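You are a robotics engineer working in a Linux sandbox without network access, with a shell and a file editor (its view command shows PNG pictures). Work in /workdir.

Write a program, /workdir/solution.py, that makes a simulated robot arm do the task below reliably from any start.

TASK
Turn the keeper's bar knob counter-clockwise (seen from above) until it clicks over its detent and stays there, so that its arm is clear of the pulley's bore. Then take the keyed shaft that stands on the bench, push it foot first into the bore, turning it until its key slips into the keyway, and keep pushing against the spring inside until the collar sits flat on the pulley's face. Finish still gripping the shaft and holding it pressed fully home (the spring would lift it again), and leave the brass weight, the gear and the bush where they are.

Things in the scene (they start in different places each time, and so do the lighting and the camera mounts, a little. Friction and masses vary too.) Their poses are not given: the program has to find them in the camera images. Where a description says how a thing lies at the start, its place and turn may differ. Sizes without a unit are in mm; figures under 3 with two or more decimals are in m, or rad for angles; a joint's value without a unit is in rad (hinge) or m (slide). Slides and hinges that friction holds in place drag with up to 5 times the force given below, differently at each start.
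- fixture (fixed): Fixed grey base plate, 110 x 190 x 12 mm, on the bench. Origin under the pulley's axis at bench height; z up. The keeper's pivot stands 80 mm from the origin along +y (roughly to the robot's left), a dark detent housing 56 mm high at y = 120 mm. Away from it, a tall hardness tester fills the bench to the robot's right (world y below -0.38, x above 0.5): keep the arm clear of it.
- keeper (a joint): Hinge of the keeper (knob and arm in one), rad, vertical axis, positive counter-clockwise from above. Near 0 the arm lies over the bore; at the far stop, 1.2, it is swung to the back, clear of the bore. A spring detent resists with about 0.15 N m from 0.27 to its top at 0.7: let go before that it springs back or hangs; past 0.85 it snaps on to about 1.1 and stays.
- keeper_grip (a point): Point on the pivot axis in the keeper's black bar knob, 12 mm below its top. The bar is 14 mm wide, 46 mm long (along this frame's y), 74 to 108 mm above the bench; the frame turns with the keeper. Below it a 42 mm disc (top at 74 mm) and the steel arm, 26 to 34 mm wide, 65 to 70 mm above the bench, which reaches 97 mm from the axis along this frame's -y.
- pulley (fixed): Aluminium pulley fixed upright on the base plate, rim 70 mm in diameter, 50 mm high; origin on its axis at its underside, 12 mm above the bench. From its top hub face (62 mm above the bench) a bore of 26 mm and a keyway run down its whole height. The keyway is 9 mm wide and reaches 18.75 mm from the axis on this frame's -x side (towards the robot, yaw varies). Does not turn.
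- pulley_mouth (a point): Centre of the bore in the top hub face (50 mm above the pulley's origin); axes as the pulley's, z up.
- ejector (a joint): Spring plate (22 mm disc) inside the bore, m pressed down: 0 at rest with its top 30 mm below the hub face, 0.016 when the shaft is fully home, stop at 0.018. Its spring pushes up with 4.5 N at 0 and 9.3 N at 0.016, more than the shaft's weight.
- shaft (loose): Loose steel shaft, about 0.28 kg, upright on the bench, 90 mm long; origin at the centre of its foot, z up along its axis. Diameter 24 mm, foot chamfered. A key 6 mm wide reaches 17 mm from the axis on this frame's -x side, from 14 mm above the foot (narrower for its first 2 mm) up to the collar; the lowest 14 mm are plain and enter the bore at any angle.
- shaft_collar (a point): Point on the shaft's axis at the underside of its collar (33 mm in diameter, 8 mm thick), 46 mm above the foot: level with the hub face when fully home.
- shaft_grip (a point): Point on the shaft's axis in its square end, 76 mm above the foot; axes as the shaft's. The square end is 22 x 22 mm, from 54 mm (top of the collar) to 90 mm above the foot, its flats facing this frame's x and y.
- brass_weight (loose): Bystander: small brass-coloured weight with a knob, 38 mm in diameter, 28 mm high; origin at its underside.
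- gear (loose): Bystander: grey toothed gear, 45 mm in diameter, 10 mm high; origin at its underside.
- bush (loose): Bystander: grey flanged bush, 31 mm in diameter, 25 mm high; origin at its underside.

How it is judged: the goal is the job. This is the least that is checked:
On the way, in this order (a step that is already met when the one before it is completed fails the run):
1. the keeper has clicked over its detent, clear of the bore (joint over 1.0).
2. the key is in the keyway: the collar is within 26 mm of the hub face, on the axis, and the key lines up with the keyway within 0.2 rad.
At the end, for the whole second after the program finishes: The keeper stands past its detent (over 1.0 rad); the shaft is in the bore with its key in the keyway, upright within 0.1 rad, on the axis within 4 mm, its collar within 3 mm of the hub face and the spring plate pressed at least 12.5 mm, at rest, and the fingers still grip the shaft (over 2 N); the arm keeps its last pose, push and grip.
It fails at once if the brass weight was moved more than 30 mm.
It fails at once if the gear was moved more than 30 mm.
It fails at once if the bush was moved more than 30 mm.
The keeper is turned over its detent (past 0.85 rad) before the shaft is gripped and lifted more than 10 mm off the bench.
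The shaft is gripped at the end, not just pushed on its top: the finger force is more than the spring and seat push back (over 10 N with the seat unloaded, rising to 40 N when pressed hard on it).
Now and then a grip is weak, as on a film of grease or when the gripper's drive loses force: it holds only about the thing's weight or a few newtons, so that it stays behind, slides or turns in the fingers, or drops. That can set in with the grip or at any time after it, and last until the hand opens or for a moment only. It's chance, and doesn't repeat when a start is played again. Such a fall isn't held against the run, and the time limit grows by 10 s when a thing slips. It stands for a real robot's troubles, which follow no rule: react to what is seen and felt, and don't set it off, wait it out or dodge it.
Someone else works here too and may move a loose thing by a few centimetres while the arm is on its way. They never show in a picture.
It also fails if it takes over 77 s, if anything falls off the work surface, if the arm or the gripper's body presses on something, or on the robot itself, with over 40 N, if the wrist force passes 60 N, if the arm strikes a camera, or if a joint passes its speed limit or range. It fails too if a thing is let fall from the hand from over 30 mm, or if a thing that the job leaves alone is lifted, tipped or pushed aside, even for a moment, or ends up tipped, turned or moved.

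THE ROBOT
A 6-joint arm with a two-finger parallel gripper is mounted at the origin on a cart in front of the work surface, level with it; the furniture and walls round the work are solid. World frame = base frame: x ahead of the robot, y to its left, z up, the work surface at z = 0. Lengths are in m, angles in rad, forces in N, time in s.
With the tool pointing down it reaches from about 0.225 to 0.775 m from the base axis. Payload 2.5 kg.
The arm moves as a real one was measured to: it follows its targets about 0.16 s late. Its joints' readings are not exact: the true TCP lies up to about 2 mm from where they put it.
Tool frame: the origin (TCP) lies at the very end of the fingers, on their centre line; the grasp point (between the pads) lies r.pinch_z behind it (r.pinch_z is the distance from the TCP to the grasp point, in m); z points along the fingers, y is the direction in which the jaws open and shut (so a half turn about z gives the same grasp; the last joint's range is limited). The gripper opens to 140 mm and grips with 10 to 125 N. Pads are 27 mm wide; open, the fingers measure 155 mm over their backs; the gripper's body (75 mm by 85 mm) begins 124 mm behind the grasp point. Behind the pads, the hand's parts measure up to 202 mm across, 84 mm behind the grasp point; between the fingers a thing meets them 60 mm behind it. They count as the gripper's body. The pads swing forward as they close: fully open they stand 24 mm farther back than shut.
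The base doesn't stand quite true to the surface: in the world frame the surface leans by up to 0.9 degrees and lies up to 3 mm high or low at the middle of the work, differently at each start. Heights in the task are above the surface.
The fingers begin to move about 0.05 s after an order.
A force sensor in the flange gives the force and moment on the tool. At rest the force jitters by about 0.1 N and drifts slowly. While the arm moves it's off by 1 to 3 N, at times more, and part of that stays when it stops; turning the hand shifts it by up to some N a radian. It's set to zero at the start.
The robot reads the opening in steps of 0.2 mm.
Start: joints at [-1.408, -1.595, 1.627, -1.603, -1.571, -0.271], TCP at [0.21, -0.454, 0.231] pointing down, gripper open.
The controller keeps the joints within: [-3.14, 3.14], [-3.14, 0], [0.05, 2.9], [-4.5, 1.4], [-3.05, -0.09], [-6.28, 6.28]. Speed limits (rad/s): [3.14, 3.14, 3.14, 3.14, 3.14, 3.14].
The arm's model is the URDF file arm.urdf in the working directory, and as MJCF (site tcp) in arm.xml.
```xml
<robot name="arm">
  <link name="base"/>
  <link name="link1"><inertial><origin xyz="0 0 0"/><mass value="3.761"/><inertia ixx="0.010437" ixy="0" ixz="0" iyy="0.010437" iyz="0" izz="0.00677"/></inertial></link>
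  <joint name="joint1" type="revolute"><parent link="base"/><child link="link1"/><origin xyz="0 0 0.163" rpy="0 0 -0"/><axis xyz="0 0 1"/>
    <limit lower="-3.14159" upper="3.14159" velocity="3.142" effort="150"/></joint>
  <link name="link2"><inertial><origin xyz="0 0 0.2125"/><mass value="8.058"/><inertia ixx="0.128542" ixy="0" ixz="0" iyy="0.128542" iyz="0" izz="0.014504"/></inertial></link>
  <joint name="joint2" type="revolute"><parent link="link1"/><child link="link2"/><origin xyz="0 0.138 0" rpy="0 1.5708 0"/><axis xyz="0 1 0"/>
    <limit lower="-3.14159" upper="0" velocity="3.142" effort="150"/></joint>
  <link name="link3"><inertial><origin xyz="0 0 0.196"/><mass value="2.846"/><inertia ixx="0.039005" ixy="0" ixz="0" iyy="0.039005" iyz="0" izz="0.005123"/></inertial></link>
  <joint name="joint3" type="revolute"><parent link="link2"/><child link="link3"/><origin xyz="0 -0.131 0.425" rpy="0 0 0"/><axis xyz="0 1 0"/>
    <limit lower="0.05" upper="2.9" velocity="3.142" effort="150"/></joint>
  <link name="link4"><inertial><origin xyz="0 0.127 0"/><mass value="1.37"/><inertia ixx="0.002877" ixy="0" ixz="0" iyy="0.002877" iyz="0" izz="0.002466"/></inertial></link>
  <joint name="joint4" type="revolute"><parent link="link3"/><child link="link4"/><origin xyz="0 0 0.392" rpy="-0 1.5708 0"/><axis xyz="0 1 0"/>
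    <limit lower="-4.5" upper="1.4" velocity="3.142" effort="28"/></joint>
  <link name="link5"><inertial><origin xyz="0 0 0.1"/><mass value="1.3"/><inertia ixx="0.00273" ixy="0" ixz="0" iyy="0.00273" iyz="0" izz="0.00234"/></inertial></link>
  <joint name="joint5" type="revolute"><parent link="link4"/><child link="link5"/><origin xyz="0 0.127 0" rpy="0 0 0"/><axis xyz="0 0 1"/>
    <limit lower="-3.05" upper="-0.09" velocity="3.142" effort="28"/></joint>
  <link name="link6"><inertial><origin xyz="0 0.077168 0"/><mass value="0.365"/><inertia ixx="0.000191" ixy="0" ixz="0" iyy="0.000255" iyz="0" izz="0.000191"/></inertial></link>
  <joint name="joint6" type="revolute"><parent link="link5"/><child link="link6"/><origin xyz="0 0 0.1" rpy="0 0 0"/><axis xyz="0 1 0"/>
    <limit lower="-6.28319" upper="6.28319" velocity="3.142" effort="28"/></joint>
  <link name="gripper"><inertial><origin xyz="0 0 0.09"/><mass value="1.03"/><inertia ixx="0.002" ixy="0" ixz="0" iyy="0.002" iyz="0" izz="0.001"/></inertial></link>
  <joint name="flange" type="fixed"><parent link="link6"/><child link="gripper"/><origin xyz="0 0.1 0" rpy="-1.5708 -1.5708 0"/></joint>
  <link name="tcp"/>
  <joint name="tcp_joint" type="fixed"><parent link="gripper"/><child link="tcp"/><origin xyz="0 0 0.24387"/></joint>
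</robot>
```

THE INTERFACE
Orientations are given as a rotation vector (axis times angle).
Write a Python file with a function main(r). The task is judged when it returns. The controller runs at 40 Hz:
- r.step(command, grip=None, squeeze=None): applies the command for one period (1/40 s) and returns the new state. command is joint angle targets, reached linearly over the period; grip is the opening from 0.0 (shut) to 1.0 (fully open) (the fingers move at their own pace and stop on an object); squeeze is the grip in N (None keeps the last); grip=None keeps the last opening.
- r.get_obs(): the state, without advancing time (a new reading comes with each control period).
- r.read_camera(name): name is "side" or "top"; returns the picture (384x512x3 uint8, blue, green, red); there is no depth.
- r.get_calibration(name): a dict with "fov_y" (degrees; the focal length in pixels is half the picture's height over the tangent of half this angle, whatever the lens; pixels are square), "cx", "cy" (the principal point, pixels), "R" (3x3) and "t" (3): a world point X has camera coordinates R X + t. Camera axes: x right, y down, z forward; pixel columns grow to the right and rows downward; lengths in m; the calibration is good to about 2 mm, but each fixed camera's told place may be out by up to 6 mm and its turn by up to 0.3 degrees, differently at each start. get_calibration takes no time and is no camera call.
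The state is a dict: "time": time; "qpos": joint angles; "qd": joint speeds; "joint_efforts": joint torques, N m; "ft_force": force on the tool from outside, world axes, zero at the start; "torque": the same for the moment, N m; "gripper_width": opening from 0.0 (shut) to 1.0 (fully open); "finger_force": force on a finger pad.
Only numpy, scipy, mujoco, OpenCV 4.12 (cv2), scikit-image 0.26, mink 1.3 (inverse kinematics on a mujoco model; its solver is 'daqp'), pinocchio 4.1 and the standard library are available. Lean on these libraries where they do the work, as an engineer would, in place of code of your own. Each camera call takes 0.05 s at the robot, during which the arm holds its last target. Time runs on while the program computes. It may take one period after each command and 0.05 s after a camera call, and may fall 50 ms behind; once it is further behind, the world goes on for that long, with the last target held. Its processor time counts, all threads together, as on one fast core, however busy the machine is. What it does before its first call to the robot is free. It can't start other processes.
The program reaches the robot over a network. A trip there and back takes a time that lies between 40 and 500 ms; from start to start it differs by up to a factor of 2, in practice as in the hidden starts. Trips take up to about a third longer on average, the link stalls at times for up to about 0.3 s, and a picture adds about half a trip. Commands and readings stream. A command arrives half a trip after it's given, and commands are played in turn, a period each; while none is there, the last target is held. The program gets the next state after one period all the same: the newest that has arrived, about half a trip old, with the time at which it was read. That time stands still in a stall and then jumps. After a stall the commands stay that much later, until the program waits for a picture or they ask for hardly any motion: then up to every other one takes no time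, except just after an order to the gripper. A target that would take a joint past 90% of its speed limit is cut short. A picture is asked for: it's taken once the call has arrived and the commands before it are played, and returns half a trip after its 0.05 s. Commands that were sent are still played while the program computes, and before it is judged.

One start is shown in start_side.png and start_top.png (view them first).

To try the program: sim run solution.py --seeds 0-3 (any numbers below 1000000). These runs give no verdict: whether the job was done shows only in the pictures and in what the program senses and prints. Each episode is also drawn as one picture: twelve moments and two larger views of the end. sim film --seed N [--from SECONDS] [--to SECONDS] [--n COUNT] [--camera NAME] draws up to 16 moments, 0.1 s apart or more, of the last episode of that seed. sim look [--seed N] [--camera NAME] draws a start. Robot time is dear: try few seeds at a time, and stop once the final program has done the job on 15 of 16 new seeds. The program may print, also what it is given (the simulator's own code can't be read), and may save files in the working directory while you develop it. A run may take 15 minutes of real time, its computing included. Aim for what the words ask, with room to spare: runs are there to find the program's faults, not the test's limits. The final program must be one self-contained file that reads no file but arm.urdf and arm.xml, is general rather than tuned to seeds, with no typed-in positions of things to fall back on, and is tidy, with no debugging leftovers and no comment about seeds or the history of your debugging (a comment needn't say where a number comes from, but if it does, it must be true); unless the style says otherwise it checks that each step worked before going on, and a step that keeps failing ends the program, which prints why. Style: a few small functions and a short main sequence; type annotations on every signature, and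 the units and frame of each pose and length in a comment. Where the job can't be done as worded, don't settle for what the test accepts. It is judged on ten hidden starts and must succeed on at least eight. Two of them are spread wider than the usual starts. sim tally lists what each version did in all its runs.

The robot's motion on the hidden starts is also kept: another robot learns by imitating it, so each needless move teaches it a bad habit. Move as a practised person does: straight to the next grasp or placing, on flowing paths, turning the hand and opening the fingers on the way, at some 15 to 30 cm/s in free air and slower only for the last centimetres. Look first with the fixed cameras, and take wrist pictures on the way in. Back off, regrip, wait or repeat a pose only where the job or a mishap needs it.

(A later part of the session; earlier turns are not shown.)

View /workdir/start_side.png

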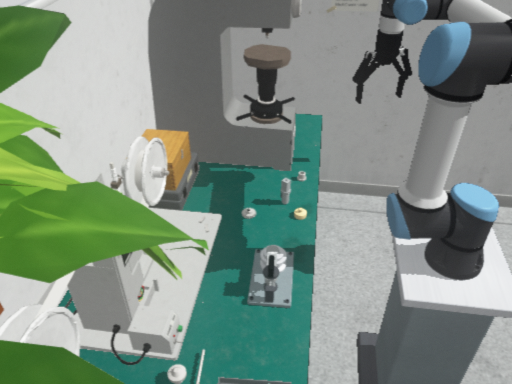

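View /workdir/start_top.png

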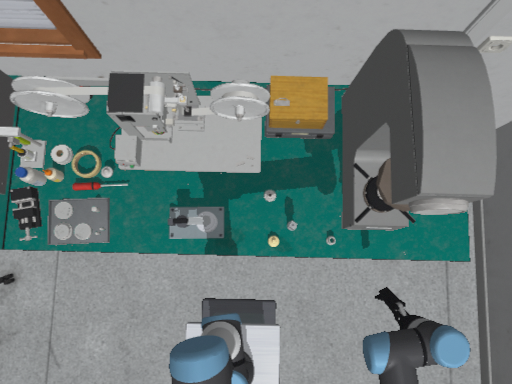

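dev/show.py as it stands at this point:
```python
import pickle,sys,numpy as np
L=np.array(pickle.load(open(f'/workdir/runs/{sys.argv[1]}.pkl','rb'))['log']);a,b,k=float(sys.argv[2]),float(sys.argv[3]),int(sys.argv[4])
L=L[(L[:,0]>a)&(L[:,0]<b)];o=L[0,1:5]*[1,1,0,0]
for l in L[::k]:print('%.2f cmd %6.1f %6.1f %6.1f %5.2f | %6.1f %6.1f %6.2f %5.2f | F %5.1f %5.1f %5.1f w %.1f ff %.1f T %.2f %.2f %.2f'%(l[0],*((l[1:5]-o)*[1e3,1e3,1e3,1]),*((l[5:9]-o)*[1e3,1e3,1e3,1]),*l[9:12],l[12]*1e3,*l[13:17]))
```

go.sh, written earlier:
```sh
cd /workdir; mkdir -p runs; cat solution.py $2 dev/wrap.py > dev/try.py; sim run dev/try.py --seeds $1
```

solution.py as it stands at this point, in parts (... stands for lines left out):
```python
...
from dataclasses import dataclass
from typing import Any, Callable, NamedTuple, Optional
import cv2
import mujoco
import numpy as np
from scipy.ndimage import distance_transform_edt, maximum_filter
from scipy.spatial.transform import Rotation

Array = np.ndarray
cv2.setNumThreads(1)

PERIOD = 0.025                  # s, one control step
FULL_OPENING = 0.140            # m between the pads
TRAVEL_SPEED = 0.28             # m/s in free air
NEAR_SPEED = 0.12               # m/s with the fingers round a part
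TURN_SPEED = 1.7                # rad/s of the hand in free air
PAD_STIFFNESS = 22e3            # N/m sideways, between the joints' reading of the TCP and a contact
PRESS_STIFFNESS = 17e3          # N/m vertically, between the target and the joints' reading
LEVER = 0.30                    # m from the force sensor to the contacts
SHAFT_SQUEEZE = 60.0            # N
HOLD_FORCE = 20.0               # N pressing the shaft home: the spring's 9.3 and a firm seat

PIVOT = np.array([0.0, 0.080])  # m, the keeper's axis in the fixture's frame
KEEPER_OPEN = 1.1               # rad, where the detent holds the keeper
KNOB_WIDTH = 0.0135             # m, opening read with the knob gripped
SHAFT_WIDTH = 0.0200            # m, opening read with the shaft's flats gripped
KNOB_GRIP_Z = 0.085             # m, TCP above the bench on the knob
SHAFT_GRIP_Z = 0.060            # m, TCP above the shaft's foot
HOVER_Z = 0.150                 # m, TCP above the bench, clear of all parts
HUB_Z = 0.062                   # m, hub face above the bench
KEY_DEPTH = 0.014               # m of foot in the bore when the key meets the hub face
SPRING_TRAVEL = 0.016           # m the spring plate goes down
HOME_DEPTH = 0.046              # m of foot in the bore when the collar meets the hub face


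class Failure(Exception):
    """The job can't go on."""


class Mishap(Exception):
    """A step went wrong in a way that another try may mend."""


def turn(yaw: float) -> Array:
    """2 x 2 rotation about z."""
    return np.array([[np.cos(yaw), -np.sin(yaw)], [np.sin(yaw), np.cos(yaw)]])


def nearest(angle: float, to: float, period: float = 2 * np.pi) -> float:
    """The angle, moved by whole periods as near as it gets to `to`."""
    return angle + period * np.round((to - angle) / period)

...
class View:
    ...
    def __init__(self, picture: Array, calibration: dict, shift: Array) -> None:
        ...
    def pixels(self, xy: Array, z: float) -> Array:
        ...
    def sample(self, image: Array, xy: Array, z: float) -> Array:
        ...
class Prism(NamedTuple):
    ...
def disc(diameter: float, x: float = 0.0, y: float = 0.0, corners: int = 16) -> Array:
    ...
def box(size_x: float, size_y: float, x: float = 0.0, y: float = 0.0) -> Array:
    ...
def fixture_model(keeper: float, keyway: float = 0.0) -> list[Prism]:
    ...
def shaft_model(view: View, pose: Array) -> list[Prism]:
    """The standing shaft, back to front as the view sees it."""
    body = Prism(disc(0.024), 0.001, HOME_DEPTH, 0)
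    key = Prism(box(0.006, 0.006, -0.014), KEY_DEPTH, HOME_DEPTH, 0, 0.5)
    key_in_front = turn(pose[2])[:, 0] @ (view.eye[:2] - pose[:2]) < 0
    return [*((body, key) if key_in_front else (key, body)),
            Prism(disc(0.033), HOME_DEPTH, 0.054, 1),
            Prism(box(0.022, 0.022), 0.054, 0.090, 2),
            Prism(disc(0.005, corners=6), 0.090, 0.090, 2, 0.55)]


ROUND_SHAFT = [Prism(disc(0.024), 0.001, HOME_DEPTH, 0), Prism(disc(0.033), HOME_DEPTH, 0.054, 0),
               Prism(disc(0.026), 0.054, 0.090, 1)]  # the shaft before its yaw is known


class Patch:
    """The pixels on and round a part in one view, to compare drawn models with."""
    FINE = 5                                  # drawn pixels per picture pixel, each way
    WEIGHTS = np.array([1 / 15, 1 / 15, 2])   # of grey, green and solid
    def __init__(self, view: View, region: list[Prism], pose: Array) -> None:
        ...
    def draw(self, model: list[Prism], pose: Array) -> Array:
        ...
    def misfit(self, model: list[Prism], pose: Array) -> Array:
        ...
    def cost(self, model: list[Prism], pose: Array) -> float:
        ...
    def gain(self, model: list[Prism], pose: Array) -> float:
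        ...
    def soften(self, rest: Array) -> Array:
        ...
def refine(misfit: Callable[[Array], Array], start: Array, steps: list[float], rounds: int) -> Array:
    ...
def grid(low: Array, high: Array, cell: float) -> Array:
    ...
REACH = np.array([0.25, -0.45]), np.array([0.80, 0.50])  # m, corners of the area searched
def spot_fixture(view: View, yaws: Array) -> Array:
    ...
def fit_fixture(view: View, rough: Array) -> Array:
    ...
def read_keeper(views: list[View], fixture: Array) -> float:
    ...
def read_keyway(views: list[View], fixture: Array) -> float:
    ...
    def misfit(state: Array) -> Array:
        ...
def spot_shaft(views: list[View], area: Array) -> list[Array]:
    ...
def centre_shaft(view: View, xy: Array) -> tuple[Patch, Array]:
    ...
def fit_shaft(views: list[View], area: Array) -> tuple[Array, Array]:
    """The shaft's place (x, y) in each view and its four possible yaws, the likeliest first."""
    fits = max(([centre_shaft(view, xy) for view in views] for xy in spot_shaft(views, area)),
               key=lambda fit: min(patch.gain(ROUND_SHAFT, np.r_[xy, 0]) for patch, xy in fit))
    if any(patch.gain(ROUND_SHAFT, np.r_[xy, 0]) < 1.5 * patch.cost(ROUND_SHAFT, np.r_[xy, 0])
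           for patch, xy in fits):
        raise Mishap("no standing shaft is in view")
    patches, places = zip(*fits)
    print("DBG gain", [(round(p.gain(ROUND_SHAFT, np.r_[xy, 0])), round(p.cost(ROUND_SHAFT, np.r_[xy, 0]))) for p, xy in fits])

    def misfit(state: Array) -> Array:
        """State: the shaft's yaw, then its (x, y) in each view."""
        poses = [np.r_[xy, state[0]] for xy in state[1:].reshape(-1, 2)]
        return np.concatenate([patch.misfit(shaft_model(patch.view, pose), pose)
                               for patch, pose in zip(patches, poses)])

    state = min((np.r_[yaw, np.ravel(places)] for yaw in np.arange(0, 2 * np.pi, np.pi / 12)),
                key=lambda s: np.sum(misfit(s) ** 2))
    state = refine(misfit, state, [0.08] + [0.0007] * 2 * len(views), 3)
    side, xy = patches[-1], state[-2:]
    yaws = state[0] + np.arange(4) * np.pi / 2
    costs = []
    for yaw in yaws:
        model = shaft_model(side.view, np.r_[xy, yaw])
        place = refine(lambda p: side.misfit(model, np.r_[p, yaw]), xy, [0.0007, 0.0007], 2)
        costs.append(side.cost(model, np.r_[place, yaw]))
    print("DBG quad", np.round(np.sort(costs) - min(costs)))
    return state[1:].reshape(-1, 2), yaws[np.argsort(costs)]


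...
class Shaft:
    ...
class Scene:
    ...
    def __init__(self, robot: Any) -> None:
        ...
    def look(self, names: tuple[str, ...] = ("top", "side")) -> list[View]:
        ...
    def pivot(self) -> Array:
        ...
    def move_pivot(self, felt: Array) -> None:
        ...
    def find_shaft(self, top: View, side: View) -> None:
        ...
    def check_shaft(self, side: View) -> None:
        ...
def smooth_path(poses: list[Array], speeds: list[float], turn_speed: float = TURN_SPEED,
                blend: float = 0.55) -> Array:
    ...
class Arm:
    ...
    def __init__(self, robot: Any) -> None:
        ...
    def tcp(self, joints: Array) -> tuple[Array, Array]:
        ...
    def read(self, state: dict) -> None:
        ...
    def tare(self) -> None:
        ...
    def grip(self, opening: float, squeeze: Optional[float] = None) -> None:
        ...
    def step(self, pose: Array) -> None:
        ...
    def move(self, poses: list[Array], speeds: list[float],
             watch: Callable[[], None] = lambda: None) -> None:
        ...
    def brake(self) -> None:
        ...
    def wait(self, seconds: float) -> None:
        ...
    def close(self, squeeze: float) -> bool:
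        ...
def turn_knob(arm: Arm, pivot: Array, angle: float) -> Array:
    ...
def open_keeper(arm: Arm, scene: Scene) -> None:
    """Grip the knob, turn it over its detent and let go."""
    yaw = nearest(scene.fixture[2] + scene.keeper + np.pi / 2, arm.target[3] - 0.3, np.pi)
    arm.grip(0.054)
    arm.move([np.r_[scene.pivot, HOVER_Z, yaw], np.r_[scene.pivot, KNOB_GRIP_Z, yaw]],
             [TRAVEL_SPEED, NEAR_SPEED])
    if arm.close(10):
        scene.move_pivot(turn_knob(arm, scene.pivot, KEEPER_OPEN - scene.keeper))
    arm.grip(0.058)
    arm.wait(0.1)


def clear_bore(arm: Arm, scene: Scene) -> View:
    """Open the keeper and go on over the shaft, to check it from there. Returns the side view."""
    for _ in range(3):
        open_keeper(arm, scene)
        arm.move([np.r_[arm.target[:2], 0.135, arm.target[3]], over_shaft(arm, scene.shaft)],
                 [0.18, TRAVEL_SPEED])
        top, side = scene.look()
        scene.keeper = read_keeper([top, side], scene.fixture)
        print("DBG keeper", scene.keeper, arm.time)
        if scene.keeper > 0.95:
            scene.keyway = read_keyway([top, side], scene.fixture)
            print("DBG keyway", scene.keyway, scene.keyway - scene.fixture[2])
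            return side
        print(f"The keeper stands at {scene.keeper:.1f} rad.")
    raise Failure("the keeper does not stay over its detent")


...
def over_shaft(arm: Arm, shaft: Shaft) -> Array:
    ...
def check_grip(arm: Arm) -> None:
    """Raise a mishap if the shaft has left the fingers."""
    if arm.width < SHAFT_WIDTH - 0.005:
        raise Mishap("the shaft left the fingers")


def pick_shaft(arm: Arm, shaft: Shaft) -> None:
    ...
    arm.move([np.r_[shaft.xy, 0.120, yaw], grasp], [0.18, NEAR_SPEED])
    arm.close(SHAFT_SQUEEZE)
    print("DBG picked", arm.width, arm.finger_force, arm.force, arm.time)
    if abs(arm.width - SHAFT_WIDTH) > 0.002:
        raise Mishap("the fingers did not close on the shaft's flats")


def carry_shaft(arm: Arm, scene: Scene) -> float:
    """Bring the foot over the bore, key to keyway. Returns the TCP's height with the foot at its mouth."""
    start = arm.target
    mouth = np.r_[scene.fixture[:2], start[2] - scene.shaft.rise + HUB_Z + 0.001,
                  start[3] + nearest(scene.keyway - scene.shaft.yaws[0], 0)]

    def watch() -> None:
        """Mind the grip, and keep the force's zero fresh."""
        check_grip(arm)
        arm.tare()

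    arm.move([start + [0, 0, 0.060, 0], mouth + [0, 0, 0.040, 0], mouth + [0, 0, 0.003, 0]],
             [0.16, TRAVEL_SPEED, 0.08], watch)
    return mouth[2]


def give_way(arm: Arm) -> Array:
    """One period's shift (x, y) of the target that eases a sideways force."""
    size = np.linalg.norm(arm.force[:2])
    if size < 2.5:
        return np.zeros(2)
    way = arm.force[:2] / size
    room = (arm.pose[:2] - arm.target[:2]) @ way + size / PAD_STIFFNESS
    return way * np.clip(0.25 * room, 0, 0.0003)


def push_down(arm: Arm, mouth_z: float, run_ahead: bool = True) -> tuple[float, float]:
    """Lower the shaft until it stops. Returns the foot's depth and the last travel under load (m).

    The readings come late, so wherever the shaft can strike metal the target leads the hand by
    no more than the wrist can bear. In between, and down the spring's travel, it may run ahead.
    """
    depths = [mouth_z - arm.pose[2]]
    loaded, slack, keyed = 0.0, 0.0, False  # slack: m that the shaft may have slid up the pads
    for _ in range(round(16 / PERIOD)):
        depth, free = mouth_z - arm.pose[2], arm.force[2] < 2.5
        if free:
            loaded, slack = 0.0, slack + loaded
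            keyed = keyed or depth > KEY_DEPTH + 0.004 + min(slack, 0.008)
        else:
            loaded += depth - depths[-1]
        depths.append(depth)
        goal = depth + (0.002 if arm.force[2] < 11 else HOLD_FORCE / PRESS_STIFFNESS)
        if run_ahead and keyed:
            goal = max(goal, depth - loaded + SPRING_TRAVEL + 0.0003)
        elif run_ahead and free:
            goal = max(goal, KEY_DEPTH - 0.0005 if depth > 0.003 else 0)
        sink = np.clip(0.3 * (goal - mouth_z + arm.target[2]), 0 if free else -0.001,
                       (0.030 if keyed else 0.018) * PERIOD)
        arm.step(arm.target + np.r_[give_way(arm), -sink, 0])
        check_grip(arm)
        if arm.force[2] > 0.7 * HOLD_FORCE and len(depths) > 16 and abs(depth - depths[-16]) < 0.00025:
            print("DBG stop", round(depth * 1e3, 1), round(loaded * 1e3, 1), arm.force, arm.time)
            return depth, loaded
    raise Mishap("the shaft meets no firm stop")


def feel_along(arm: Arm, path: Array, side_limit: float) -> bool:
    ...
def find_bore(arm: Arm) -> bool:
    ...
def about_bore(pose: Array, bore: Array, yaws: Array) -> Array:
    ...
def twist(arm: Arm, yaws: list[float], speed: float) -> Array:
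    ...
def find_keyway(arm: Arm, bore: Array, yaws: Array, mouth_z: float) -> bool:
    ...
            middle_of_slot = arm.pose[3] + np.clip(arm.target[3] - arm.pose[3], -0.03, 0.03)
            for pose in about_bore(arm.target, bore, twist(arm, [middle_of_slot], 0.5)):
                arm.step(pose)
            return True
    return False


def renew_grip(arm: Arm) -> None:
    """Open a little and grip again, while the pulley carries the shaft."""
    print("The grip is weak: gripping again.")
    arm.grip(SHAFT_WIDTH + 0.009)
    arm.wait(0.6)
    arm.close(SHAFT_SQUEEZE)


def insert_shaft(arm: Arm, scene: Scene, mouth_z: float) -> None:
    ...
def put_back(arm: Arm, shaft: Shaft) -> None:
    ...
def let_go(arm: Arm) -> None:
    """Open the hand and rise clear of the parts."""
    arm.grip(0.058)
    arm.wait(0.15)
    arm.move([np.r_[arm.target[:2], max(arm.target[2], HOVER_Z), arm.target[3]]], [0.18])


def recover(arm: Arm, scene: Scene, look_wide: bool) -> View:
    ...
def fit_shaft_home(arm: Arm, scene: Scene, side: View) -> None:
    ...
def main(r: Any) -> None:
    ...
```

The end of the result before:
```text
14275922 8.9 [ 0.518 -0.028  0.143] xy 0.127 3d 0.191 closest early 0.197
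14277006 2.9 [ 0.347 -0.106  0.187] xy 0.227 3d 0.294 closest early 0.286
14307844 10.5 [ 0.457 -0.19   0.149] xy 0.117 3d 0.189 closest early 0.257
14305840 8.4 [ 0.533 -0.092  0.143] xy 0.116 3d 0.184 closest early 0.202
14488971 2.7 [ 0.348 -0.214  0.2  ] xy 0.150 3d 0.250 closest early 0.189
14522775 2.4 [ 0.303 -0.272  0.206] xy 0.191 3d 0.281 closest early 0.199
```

```bash
cd /workdir; python - <<'E'
s=open('solution.py').read()
def rep(a,b):
    global s
    assert s.count(a)==1,a
    s=s.replace(a,b)
rep("LEVER = 0.30 ","LEVER = 0.33 ")
rep("HOVER_Z = 0.150 ","HOVER_Z = 0.135 ")
rep("arm.move([np.r_[scene.pivot, HOVER_Z, yaw], np.r_","arm.move([np.r_[scene.pivot, HOVER_Z + 0.015, yaw], np.r_")
rep("np.r_[arm.target[:2], 0.135, arm.target[3]]","np.r_[arm.target[:2], HOVER_Z, arm.target[3]]")
rep("KEY_DEPTH = 0.014               # m of foot in the bore when the key meets the hub face\n",
    "KEY_DEPTH = 0.014               # m of foot in the bore when the key meets the hub face\nKEYED_DEPTH = 0.0205            # m of foot in the bore when the key is surely in the keyway\nCOLLAR_TOP = 0.054              # m above the foot\n")
rep("depth > KEY_DEPTH + 0.004 + min(slack, 0.008)","depth > KEYED_DEPTH + min(slack, SHAFT_GRIP_Z - COLLAR_TOP)")
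s=s.replace("HOME_DEPTH, 0.054,","HOME_DEPTH, COLLAR_TOP,").replace("), 0.054, 0.090","), COLLAR_TOP, 0.090")
rep('''class Mishap(Exception):
    """A step went wrong in a way that another try may mend."""
''','''class Mishap(Exception):
    """A step went wrong in a way that another try may mend."""


class Dropped(Mishap):
    """The shaft has left the fingers."""
''')
rep('raise Mishap("the shaft left the fingers")','raise Dropped("the shaft left the fingers")')
a=s.index("def carry_shaft");b=s.index("def give_way")
s=s[:a]+'''def mouth_pose(arm: Arm, scene: Scene) -> Array:
    """For the shaft just gripped: the hand pose with its foot at the bore's mouth, key to keyway."""
    return np.r_[scene.fixture[:2], arm.target[2] - scene.shaft.rise + HUB_Z + 0.001,
                 arm.target[3] + nearest(scene.keyway - scene.shaft.yaws[0], 0)]


def carry_shaft(arm: Arm, mouth: Array) -> None:
    """Lift the shaft and bring its foot to just over the bore."""
    def watch() -> None:
        """Mind the grip, and keep the force's zero fresh."""
        check_grip(arm)
        arm.tare()

    arm.move([arm.target + [0, 0, 0.060, 0], mouth + [0, 0, 0.040, 0], mouth + [0, 0, 0.003, 0]],
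             [0.16, TRAVEL_SPEED, 0.08], watch)


'''+s[b:]
a=s.index("def renew_grip")
s=s[:a]+'''def renew_grip(arm: Arm, mouth_z: float) -> float:
    """Slide the slack fingers down onto the collar and grip there, while the pulley carries the
    shaft. Returns the TCP's new height with the foot at the bore's mouth."""
    print("The grip has slipped: gripping again.")
    arm.grip(SHAFT_WIDTH + 0.007)
    arm.wait(0.5)
    push_down(arm, mouth_z, run_ahead=False)
    arm.close(SHAFT_SQUEEZE)
    return mouth_z - (SHAFT_GRIP_Z - COLLAR_TOP)


def insert_shaft(arm: Arm, scene: Scene, mouth: Array, slipped: bool = False) -> None:
    """Push the shaft home, feeling for the bore and the keyway where it stops short."""
    yaws = mouth[3] + nearest(scene.shaft.yaws[0] - scene.shaft.yaws, 0)  # of the hand
    mouth_z = mouth[2]
    print("DBG insert", arm.time, arm.target, yaws)
    for _ in range(6):
        if slipped:
            mouth_z = renew_grip(arm, mouth[2])
        depth, loaded = push_down(arm, mouth_z, run_ahead=not slipped)
        sprung = loaded > SPRING_TRAVEL - 0.003
        home = depth > HOME_DEPTH - (0.010 if sprung or slipped else 0.003)
        slipped = arm.finger_force < 0.7 * SHAFT_SQUEEZE or (sprung and not home)
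        if slipped:
            continue
        if home:
            print("DBG home", (arm.pose[:2] - scene.fixture[:2]) * 1e3, arm.pose[3] - yaws[0], arm.finger_force)
            return
        if depth < KEY_DEPTH / 2 and find_bore(arm):
            mouth_z -= min(depth, 0)
            continue
        mouth_z += np.clip(depth, KEY_DEPTH, KEY_DEPTH + 0.003) - depth
        if not find_keyway(arm, scene.fixture[:2], yaws, mouth_z):
            break
    raise Mishap("the shaft does not go in")


# ---------------------------------------------------------------- mishaps

def catch_in_bore(arm: Arm, mouth: Array) -> bool:
    """Feel for a shaft that has slid out of the fingers into the bore; says if it is there."""
    arm.grip(OPEN_WIDTH)
    arm.wait(0.3)
    arm.move([mouth - [0, 0, KEY_DEPTH, 0]], [0.06])
    return arm.close(10)


def place_shaft(arm: Arm, scene: Scene) -> None:
    """Carry the gripped shaft to the pulley and press it home."""
    mouth = mouth_pose(arm, scene)
    try:
        carry_shaft(arm, mouth)
        insert_shaft(arm, scene, mouth)
    except Dropped:
        arm.brake()
        if np.linalg.norm(arm.pose[:2] - mouth[:2]) > 0.01 or not catch_in_bore(arm, mouth):
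            raise
        insert_shaft(arm, scene, mouth, slipped=True)


def put_back(arm: Arm, shaft: Shaft) -> None:
    """Stand the held shaft where it was taken from."""
    high, place_z = HOVER_Z + 0.035, SHAFT_GRIP_Z + shaft.rise / 2
    yaw = nearest(np.pi / 2, arm.target[3], np.pi)
    arm.move([np.r_[arm.target[:2], high - 0.02, arm.target[3]], np.r_[arm.target[:2], high, arm.target[3]],
              np.r_[shaft.xy, high, yaw], np.r_[shaft.xy, place_z + 0.015, yaw]],
             [0.06, NEAR_SPEED, TRAVEL_SPEED, NEAR_SPEED], arm.tare)
    if arm.width > SHAFT_WIDTH / 2:
        push_down(arm, place_z, run_ahead=False)


def start_over(arm: Arm, scene: Scene, lost: bool) -> View:
    """Get the empty hand back over the standing shaft. Returns a side view from there."""
    if arm.finger_force > 1 and arm.width > SHAFT_WIDTH / 2 and arm.target[2] > SHAFT_GRIP_Z + 0.010:
        put_back(arm, scene.shaft)
    arm.grip(OPEN_WIDTH)
    arm.wait(0.15)
    clear = np.r_[arm.target[:2], max(arm.target[2], HOVER_Z), arm.target[3]]
    if lost:
        aside = 0.30 * clear[:2] / np.linalg.norm(clear[:2])  # out of the top camera's way
        arm.move([clear, np.r_[aside, 0.20, clear[3]]], [0.18, TRAVEL_SPEED])
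        scene.find_shaft(*scene.look())
        clear = arm.target
    arm.move([clear, over_shaft(arm, scene.shaft)], [0.18, TRAVEL_SPEED])
    return scene.look(("side",))[0]


def mount_shaft(arm: Arm, scene: Scene, side: View) -> None:
    """Take the shaft and press it home, starting over after a mishap."""
    lost = False
    for attempt in range(4):
        if attempt:
            side = start_over(arm, scene, lost)
        try:
            scene.check_shaft(side)
            pick_shaft(arm, scene.shaft)
            place_shaft(arm, scene)
            return
        except Mishap as mishap:
            print(f"Mishap: {mishap}.", arm.time)
            away = np.linalg.norm(arm.pose[:2] - scene.shaft.xy) > 0.06
            lost = isinstance(mishap, Unseen) or (isinstance(mishap, Dropped) and away)
    raise Failure("the shaft could not be pressed home in four tries")


def main(r: Any) -> None:
    """Do the job, or say why not."""
    try:
        arm, scene = Arm(r), Scene(r)
        side = clear_bore(arm, scene)
        mount_shaft(arm, scene, side)
        print("The keeper is open and the shaft is held home.")
    except (Failure, Mishap) as reason:
        print(f"Stopped: {reason}.")
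'''
rep('''class Dropped(Mishap):''','''class Unseen(Mishap):
    """The shaft doesn't stand where it was looked for."""


class Dropped(Mishap):''')
rep('raise Mishap("no standing shaft is in view")','raise Unseen("no standing shaft is in view")')
s=s.replace("arm.grip(0.058)","arm.grip(OPEN_WIDTH)").replace("arm.grip(0.054)","arm.grip(OPEN_WIDTH)")
rep("TRAVEL_SPEED = 0.28 ","OPEN_WIDTH = 0.058              # m between the pads on the way to a grip\nTRAVEL_SPEED = 0.28 ")
open('solution.py','w').write(s)
E
cat > dev/f1.py <<'E'

# fault: key quadrant wrong and bore 7 mm off, keeper under-turned at first
_mp=mouth_pose
def mouth_pose(arm,scene):
    scene.shaft.yaws=scene.shaft.yaws[[1,0,2,3]]
    m=_mp(arm,scene);m[:2]+=[.005,-.005];return m
_tk=turn_knob;_n=[0]
def turn_knob(arm,p,a):
    _n[0]+=1;return _tk(arm,p,.5 if _n[0]==1 else a)
E
cat > dev/f2.py <<'E'

# fault: stays behind on the first lift, slides out into the bore on the second
_cs=carry_shaft;_n=[0]
def carry_shaft(arm,m):
    _n[0]+=1;st=arm.step;k=[0]
    def step(p):
        k[0]+=1
        if _n[0]==1 and k[0]==1:arm.grip(.023)
        if _n[0]==1 and k[0]==22:arm.grip(0)
        st(p)
    arm.step=step
    try:_cs(arm,m)
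    finally:del arm.step
    if _n[0]==2:
        arm.move([m],[.05]);arm.grip(.024);arm.wait(.5);arm.grip(0);arm.wait(.5)
E
bash dev/go.sh 18-18 dev/f1.py | grep -v "DBG shaft\|printed\|gain\|spots"; bash dev/go.sh 19-19 dev/f2.py | grep -v "DBG shaft\|printed\|gain\|spots"
```

```text
seed 18: ran (42.13 s, 1.45 s of it while the program computed)
  peaks (forces smoothed over 0.04 s; joint_speed as a share of its limit): {'wrist_N': 20.62, 'joint_speed': 0.69}; upsets: ['shaft was moved 35 mm at 8.6 s']
    DBG quad [  0.  15.  98. 124.]
    DBG pivot offset [-0.888 -5.35 ]
    DBG keeper 0.30000000000000004 9.0583
    The keeper stands at 0.3 rad.
    DBG pivot offset [ 0.007 -0.765]
    DBG keeper 1.1 16.675
    DBG keyway -0.16994170052865598 0.08223049508747826
    DBG quad [ 0. 35. 58. 59.]
    DBG recheck [31.059 14.235] [4.758 7.9   6.329 9.471]
    DBG picked 0.019845 59.954110980033875 [-0.599  0.156  4.38 ] 19.25
    DBG insert 21.675 [ 0.548  0.034  0.126 -3.312] [-3.312 -0.17  -1.741 -4.882]
    DBG stop 0.6 0.3 [-4.4    0.624 19.828] 22.7583
    DBG sank [ 0.546  0.038  0.122 -3.312] [ 0.544  0.037  0.122 -3.312] 25.35
    DBG stop 14.9 0.8 [-7.71   1.347 20.589] 28.4583
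    DBG stop 17.5 0.9 [-2.792 -1.403 17.165] 37.025
    DBG sank [ 0.544  0.039  0.105 -0.298] [ 0.544  0.039  0.105 -0.237] 38.0333
    DBG stop 46.5 16.1 [-3.214  1.189 18.809] 40.7083
    DBG home [ 1.057 -0.297] 3.044081662584464 61.356250047683716
    The keeper is open and the shaft is held home.
    /workdir/runs/14795385.pkl
seed 18 drawn, picture: /workdir/pics/film_35_18.png
1 run
seed 19: ran (31.65 s, 1.27 s of it while the program computed)
  peaks (forces smoothed over 0.04 s; joint_speed as a share of its limit): {'wrist_N': 26.92, 'joint_speed': 0.31}
    DBG quad [  0.  46. 109. 158.]
    DBG pivot offset [-4.816 -6.842]
    DBG keeper 1.1 9.0083
    DBG keyway -0.1433665646156851 0.12146550992709393
    DBG quad [  0.  50. 111. 171.]
    DBG recheck [ 0.243 -1.745] [0.008 1.579 3.15  4.721]
    DBG picked 0.019467 60.71895718574524 [-0.377  0.367  3.497] 11.4667
    Mishap: the shaft left the fingers. 12.5167
    DBG quad [  0.  56. 122. 173.]
    DBG recheck [ 0.467 -1.154] [0.019 1.59  3.161 4.731]
    DBG picked 0.019656 60.45186996459961 [-0.897  0.431  5.456] 15.3917
    DBG insert 19.025 [ 0.486  0.02   0.123 -1.714] [-1.714 -3.285 -4.856 -0.143]
    DBG insert 20.6583 [ 0.486  0.02   0.109 -1.714] [-1.714 -3.285 -4.856 -0.143]
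    DBG stop 54.7 14.0 [-5.172  1.366 20.873] 29.6
    DBG stop 48.2 -0.1 [-1.93   0.444 18.226] 30.25
    DBG home [ 1.068 -0.237] 4.9937832611757216e-05 73.18809772375971
    The keeper is open and the shaft is held home.
    /workdir/runs/14828832.pkl
seed 19 drawn, picture: /workdir/pics/film_36_19.png
1 run
```

View /workdir/pics/film_36_19.png

```bash
cd /workdir; python dev/show.py 14828832 28 31 5; echo; python dev/show.py 14795385 22.5 39 12
```

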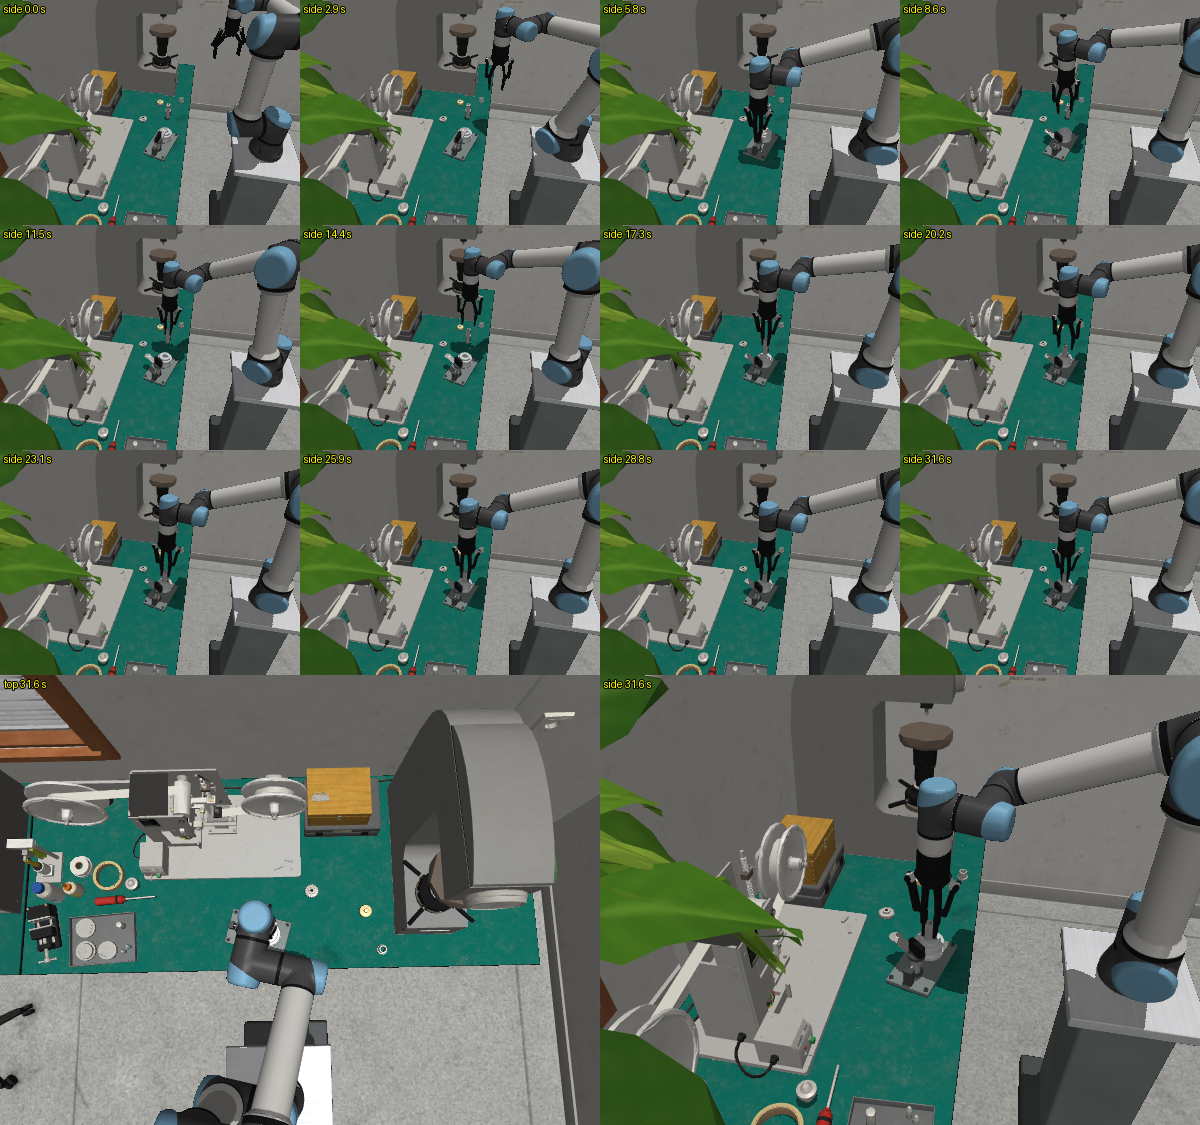

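```text
28.01 cmd    0.0    0.0   71.8 -1.71 |    0.3   -0.0  73.44 -1.71 | F  -0.3   0.5   5.6 w 27.0 ff 2.4 T 0.15 0.11 0.01
28.13 cmd    0.0    0.0   71.3 -1.71 |    0.3   -0.0  72.92 -1.71 | F  -0.3   0.5   5.6 w 27.0 ff 2.5 T 0.17 0.12 -0.00
28.25 cmd    0.0    0.0   70.8 -1.71 |    0.3   -0.0  72.45 -1.71 | F  -0.4   0.5   5.5 w 27.0 ff 2.6 T 0.16 0.13 -0.01
28.38 cmd    0.0    0.0   70.3 -1.71 |    0.3   -0.0  71.94 -1.71 | F  -0.4   0.6   5.7 w 27.0 ff 2.7 T 0.18 0.14 -0.01
28.50 cmd    0.0    0.0   69.7 -1.71 |    0.3   -0.0  71.43 -1.71 | F  -0.5   0.5   5.9 w 27.0 ff 2.7 T 0.17 0.16 -0.03
28.63 cmd    0.0    0.0   69.3 -1.71 |    0.3   -0.0  70.90 -1.71 | F  -0.5   0.6   5.8 w 27.0 ff 2.8 T 0.18 0.17 -0.01
28.74 cmd    0.0    0.0   68.7 -1.71 |    0.3   -0.0  70.46 -1.71 | F  -0.6   0.6   6.0 w 27.0 ff 2.9 T 0.20 0.19 -0.01
28.88 cmd    0.0    0.0   68.3 -1.71 |    0.3   -0.0  69.93 -1.71 | F  -0.6   0.6   6.0 w 27.0 ff 3.0 T 0.19 0.19 -0.00
29.01 cmd    0.0    0.0   67.8 -1.71 |    0.4   -0.0  69.41 -1.71 | F  -0.6   0.6   6.1 w 27.0 ff 3.0 T 0.21 0.19 -0.02
29.12 cmd    0.0    0.0   67.3 -1.71 |    0.4   -0.0  68.94 -1.71 | F  -0.7   0.6   6.4 w 27.0 ff 3.1 T 0.21 0.21 -0.01
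29.25 cmd    0.0    0.0   66.8 -1.71 |    0.4   -0.0  68.60 -1.71 | F  -2.5   1.0  11.2 w 27.0 ff 6.1 T 0.38 1.02 -0.03
29.38 cmd    0.0    0.0   67.2 -1.71 |    0.6   -0.1  68.46 -1.71 | F  -4.5   1.3  17.5 w 27.0 ff 9.3 T 0.45 1.57 -0.01
29.50 cmd    0.0    0.0   67.2 -1.71 |    0.8   -0.1  68.38 -1.71 | F  -5.7   1.5  22.5 w 27.0 ff 11.5 T 0.47 1.93 -0.02
29.62 cmd    0.0    0.0   67.2 -1.71 |    0.8   -0.1  68.42 -1.71 | F  -5.0   1.3  20.5 w 27.0 ff 10.1 T 0.42 1.61 -0.00
29.75 cmd    0.0    0.0   67.2 -1.71 |    0.8   -0.1  68.43 -1.71 | F  -4.6   1.3  19.8 w 27.0 ff 9.9 T 0.42 1.52 -0.02
29.88 cmd    0.0    0.0   67.4 -1.71 |    1.1   -0.3  68.83 -1.71 | F  -5.3   1.0  25.2 w 20.2 ff 74.7 T 0.30 1.71 0.01
30.01 cmd    0.0    0.0   67.6 -1.71 |    1.1   -0.3  68.83 -1.71 | F  -5.1   0.9  25.1 w 20.2 ff 74.7 T 0.30 1.66 0.00
30.12 cmd    0.0    0.0   67.7 -1.71 |    1.1   -0.2  68.87 -1.71 | F  -3.5   0.7  21.2 w 20.2 ff 73.9 T 0.20 1.02 0.01
30.25 cmd    0.0    0.0   67.7 -1.71 |    1.1   -0.2  68.89 -1.71 | F  -1.9   0.4  18.2 w 20.2 ff 73.2 T 0.14 0.58 -0.00

22.51 cmd    0.0    0.0  121.4 -3.31 |    0.5   -0.1 122.74 -3.31 | F  -3.6   0.5  16.8 w 19.8 ff 61.1 T 0.19 1.28 0.15
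22.80 cmd    0.3    0.4  121.8 -3.31 |    0.6   -0.1 122.72 -3.31 | F  -4.2   0.6  19.2 w 19.8 ff 61.4 T 0.20 1.31 0.14
23.11 cmd   -1.9   -0.1  122.2 -3.31 |    0.3    0.3 122.82 -3.31 | F  -2.4  -2.2  12.9 w 19.8 ff 60.6 T -0.92 0.55 0.13
23.40 cmd   -0.8   -2.5  122.2 -3.31 |   -1.2   -0.2 122.84 -3.31 | F   1.4   1.4   8.2 w 19.8 ff 60.2 T 0.53 -0.43 0.16
23.69 cmd    1.9   -2.6  122.3 -3.31 |   -0.3   -2.3 122.87 -3.31 | F  -1.6   1.4  10.8 w 19.8 ff 60.4 T 0.44 0.55 0.17
24.00 cmd    3.7   -0.5  122.3 -3.31 |    2.3   -2.5 122.92 -3.31 | F  -2.5  -0.5  10.8 w 19.8 ff 60.5 T -0.22 0.78 0.15
24.30 cmd    3.4    2.3  122.3 -3.31 |    4.0   -0.6 122.95 -3.31 | F  -1.0  -2.0   9.7 w 19.8 ff 60.3 T -0.69 0.25 0.15
24.61 cmd    1.5    4.3  122.3 -3.31 |    3.8    2.1 122.94 -3.31 | F   0.7  -1.8   8.2 w 19.8 ff 60.3 T -0.56 -0.29 0.11
24.90 cmd   -1.2    4.7  122.3 -3.31 |    1.9    4.1 122.92 -3.31 | F   1.5  -0.9   7.6 w 19.8 ff 60.1 T -0.28 -0.53 0.17
25.21 cmd   -3.8    3.6  122.3 -3.31 |   -1.0    4.5 122.82 -3.31 | F   1.6  -0.1   6.5 w 19.8 ff 60.0 T 0.00 -0.54 0.14
25.51 cmd   -4.5    2.7  122.1 -3.31 |   -4.1    3.4 122.00 -3.31 | F  -0.0   0.0  -0.1 w 19.7 ff 59.4 T 0.00 -0.03 0.16
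25.80 cmd   -2.9    4.1  122.7 -3.31 |   -4.5    2.9 121.92 -3.31 | F  -0.0  -0.1   0.1 w 19.7 ff 59.4 T -0.02 -0.02 0.16
26.11 cmd   -2.8    4.2  120.9 -3.31 |   -3.1    4.1 122.43 -3.31 | F  -0.0   0.0  -0.2 w 19.7 ff 59.4 T -0.00 -0.02 0.16
26.40 cmd   -2.8    4.2  119.3 -3.31 |   -3.1    4.3 120.74 -3.31 | F  -1.1   0.4   1.1 w 19.7 ff 59.4 T 0.16 0.43 0.16
26.70 cmd   -3.4    4.4  117.6 -3.31 |   -3.3    4.5 119.11 -3.31 | F  -5.8   2.0   7.1 w 19.8 ff 60.2 T 0.70 2.08 0.14
27.01 cmd   -3.8    4.6  116.5 -3.31 |   -4.0    4.7 117.30 -3.31 | F  -4.3   1.7   1.6 w 19.7 ff 59.4 T 0.52 1.17 0.15
27.31 cmd   -4.3    4.8  111.1 -3.31 |   -4.4    4.8 115.42 -3.31 | F  -2.4   1.0   0.4 w 19.7 ff 59.4 T 0.29 0.68 0.16
27.61 cmd   -4.4    4.8  109.5 -3.31 |   -4.6    4.9 110.67 -3.31 | F  -0.8   0.4   0.0 w 19.7 ff 59.3 T 0.11 0.22 0.18
27.90 cmd   -4.4    4.8  107.4 -3.31 |   -4.6    4.9 109.02 -3.31 | F  -1.9   0.5   4.4 w 19.8 ff 59.9 T 0.20 0.79 0.16
28.20 cmd   -4.7    4.9  107.3 -3.31 |   -4.3    4.9 108.45 -3.31 | F  -8.7   1.5  21.8 w 19.8 ff 61.5 T 0.49 2.91 0.13
28.50 cmd   -4.8    4.9  107.6 -3.31 |   -4.4    4.9 108.43 -3.31 | F  -7.7   1.3  20.9 w 19.8 ff 61.5 T 0.43 2.51 0.13
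28.81 cmd   -4.8    4.9  107.9 -3.36 |   -4.5    5.0 108.52 -3.32 | F  -5.9   1.3  16.6 w 19.8 ff 61.1 T 0.46 1.83 0.15
29.11 cmd   -4.8    4.9  108.0 -3.43 |   -4.5    5.3 108.62 -3.37 | F  -4.2   3.5  14.1 w 19.8 ff 60.8 T 1.17 1.34 0.22
29.41 cmd   -4.8    4.8  108.0 -3.49 |   -4.6    5.3 108.67 -3.43 | F  -3.5   3.5  13.1 w 19.8 ff 60.6 T 1.17 1.12 0.23
29.70 cmd   -4.8    4.8  108.0 -3.56 |   -4.6    5.3 108.66 -3.50 | F  -3.1   3.6  12.4 w 19.8 ff 60.6 T 1.17 0.98 0.21
30.01 cmd   -4.8    4.8  108.0 -3.52 |   -4.6    5.3 108.61 -3.55 | F  -2.6   3.6  11.2 w 19.8 ff 60.5 T 1.20 0.81 0.23
30.31 cmd   -4.8    4.9  108.0 -3.45 |   -4.6    5.0 108.59 -3.51 | F  -3.6   1.4  11.6 w 19.8 ff 60.5 T 0.35 1.23 0.16
30.61 cmd   -4.8    4.9  108.0 -3.39 |   -4.7    4.8 108.59 -3.45 | F  -5.1  -0.1  12.9 w 19.8 ff 60.6 T -0.04 1.66 0.12
30.90 cmd   -4.8    4.9  108.0 -3.32 |   -4.7    4.8 108.64 -3.39 | F  -5.5  -0.4  14.2 w 19.8 ff 60.7 T -0.12 1.79 0.10
31.21 cmd   -4.8    4.9  108.0 -3.25 |   -4.7    4.8 108.66 -3.32 | F  -5.3  -0.5  13.8 w 19.8 ff 60.7 T -0.21 1.74 0.09
31.49 cmd   -4.8    4.9  108.0 -3.19 |   -4.7    4.8 108.67 -3.26 | F  -5.1  -0.4  13.5 w 19.8 ff 60.7 T -0.12 1.66 0.10
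31.80 cmd   -4.7    4.9  108.0 -3.12 |   -4.7    4.8 108.67 -3.19 | F  -5.0  -0.5  13.0 w 19.8 ff 60.7 T -0.16 1.60 0.09
32.11 cmd   -4.7    5.0  108.0 -3.06 |   -4.6    4.7 108.64 -3.13 | F  -4.7  -0.7  12.5 w 19.8 ff 60.6 T -0.28 1.48 0.09
32.40 cmd   -4.7    5.0  108.0 -3.05 |   -4.7    4.7 108.60 -3.08 | F  -4.3  -1.0  11.9 w 19.8 ff 60.6 T -0.33 1.39 0.09
32.70 cmd   -4.8    4.9  110.6 -3.03 |   -4.6    4.7 108.59 -3.05 | F  -4.3  -1.0  11.9 w 19.8 ff 60.5 T -0.34 1.39 0.10
33.01 cmd   -4.9    5.0  110.6 -2.75 |   -5.0    5.0 110.19 -3.00 | F  -0.0  -0.0  -0.4 w 19.7 ff 59.3 T -0.01 -0.02 0.08
33.30 cmd   -4.9    5.1  110.6 -2.45 |   -5.1    5.0 110.35 -2.73 | F  -0.0  -0.0   0.1 w 19.7 ff 59.3 T -0.01 -0.03 0.07
33.60 cmd   -5.0    5.1  110.6 -2.15 |   -5.1    5.1 110.35 -2.43 | F  -0.0  -0.0  -0.7 w 19.7 ff 59.3 T 0.00 -0.02 0.04
33.90 cmd   -5.0    5.2  110.6 -1.85 |   -5.1    5.2 110.36 -2.13 | F  -0.0  -0.1   0.1 w 19.7 ff 59.3 T -0.03 -0.03 0.03
34.20 cmd   -5.1    5.2  110.6 -1.55 |   -5.1    5.1 110.39 -1.83 | F   0.4  -0.9  -0.5 w 19.7 ff 59.3 T -0.33 -0.19 0.01
34.51 cmd   -5.2    5.2  110.6 -1.25 |   -5.1    5.1 110.44 -1.53 | F   1.1  -1.4  -0.6 w 19.7 ff 59.3 T -0.48 -0.44 -0.04
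34.81 cmd   -5.2    5.2  110.6 -0.95 |   -5.1    5.0 110.52 -1.23 | F   2.1  -1.5  -0.6 w 19.7 ff 59.3 T -0.50 -0.75 -0.03
35.11 cmd   -4.9    4.9  110.6 -0.65 |   -5.0    4.9 110.53 -0.93 | F   2.1  -1.5  -0.6 w 19.7 ff 59.3 T -0.48 -0.72 -0.03
35.41 cmd   -4.9    4.8  110.6 -0.43 |   -4.9    4.8 110.47 -0.63 | F   1.5  -1.0  -0.6 w 19.7 ff 59.3 T -0.33 -0.50 0.00
35.70 cmd   -4.9    4.8  108.6 -0.43 |   -4.9    4.8 110.38 -0.44 | F   1.7  -0.4   0.1 w 19.7 ff 59.3 T -0.11 -0.56 0.01
36.00 cmd   -4.9    4.8  106.9 -0.43 |   -4.8    4.8 108.51 -0.43 | F   1.5  -0.2   1.8 w 19.7 ff 59.4 T -0.08 -0.50 0.01
36.30 cmd   -4.9    4.8  105.3 -0.43 |   -4.8    4.6 106.84 -0.43 | F   2.0  -1.8   1.3 w 19.7 ff 59.4 T -0.63 -0.69 0.07
36.60 cmd   -4.8    4.7  104.7 -0.43 |   -4.2    4.4 106.07 -0.43 | F  -1.5  -1.6  13.7 w 19.8 ff 60.8 T -0.52 0.56 0.07
36.90 cmd   -4.8    4.7  104.6 -0.43 |   -4.1    4.3 105.82 -0.43 | F  -2.8  -1.4  16.9 w 19.8 ff 61.0 T -0.46 0.87 0.10
37.19 cmd   -4.8    4.7  105.2 -0.42 |   -4.1    4.3 105.79 -0.43 | F  -2.9  -1.4  17.5 w 19.8 ff 61.1 T -0.48 0.93 0.09
37.51 cmd   -4.7    4.7  105.4 -0.35 |   -4.2    4.5 106.00 -0.41 | F  -1.1  -0.2  13.0 w 19.8 ff 60.6 T 0.02 0.27 0.05
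37.79 cmd   -4.7    4.7  105.4 -0.29 |   -4.1    4.9 106.09 -0.35 | F   0.6   2.0  10.2 w 19.8 ff 60.3 T 0.66 -0.23 0.01
38.11 cmd   -4.7    4.7  105.1 -0.24 |   -4.7    4.8 105.31 -0.28 | F   1.6   0.8   0.5 w 19.7 ff 59.3 T 0.33 -0.55 0.02
38.41 cmd   -4.7    4.7  104.7 -0.27 |   -4.7    4.9 105.05 -0.25 | F   1.6   0.8   0.2 w 19.7 ff 59.3 T 0.22 -0.57 0.03
38.70 cmd   -4.7    4.7  102.7 -0.27 |   -4.7    4.8 104.11 -0.27 | F   1.6   0.8   0.5 w 19.7 ff 59.3 T 0.27 -0.55 0.03
```

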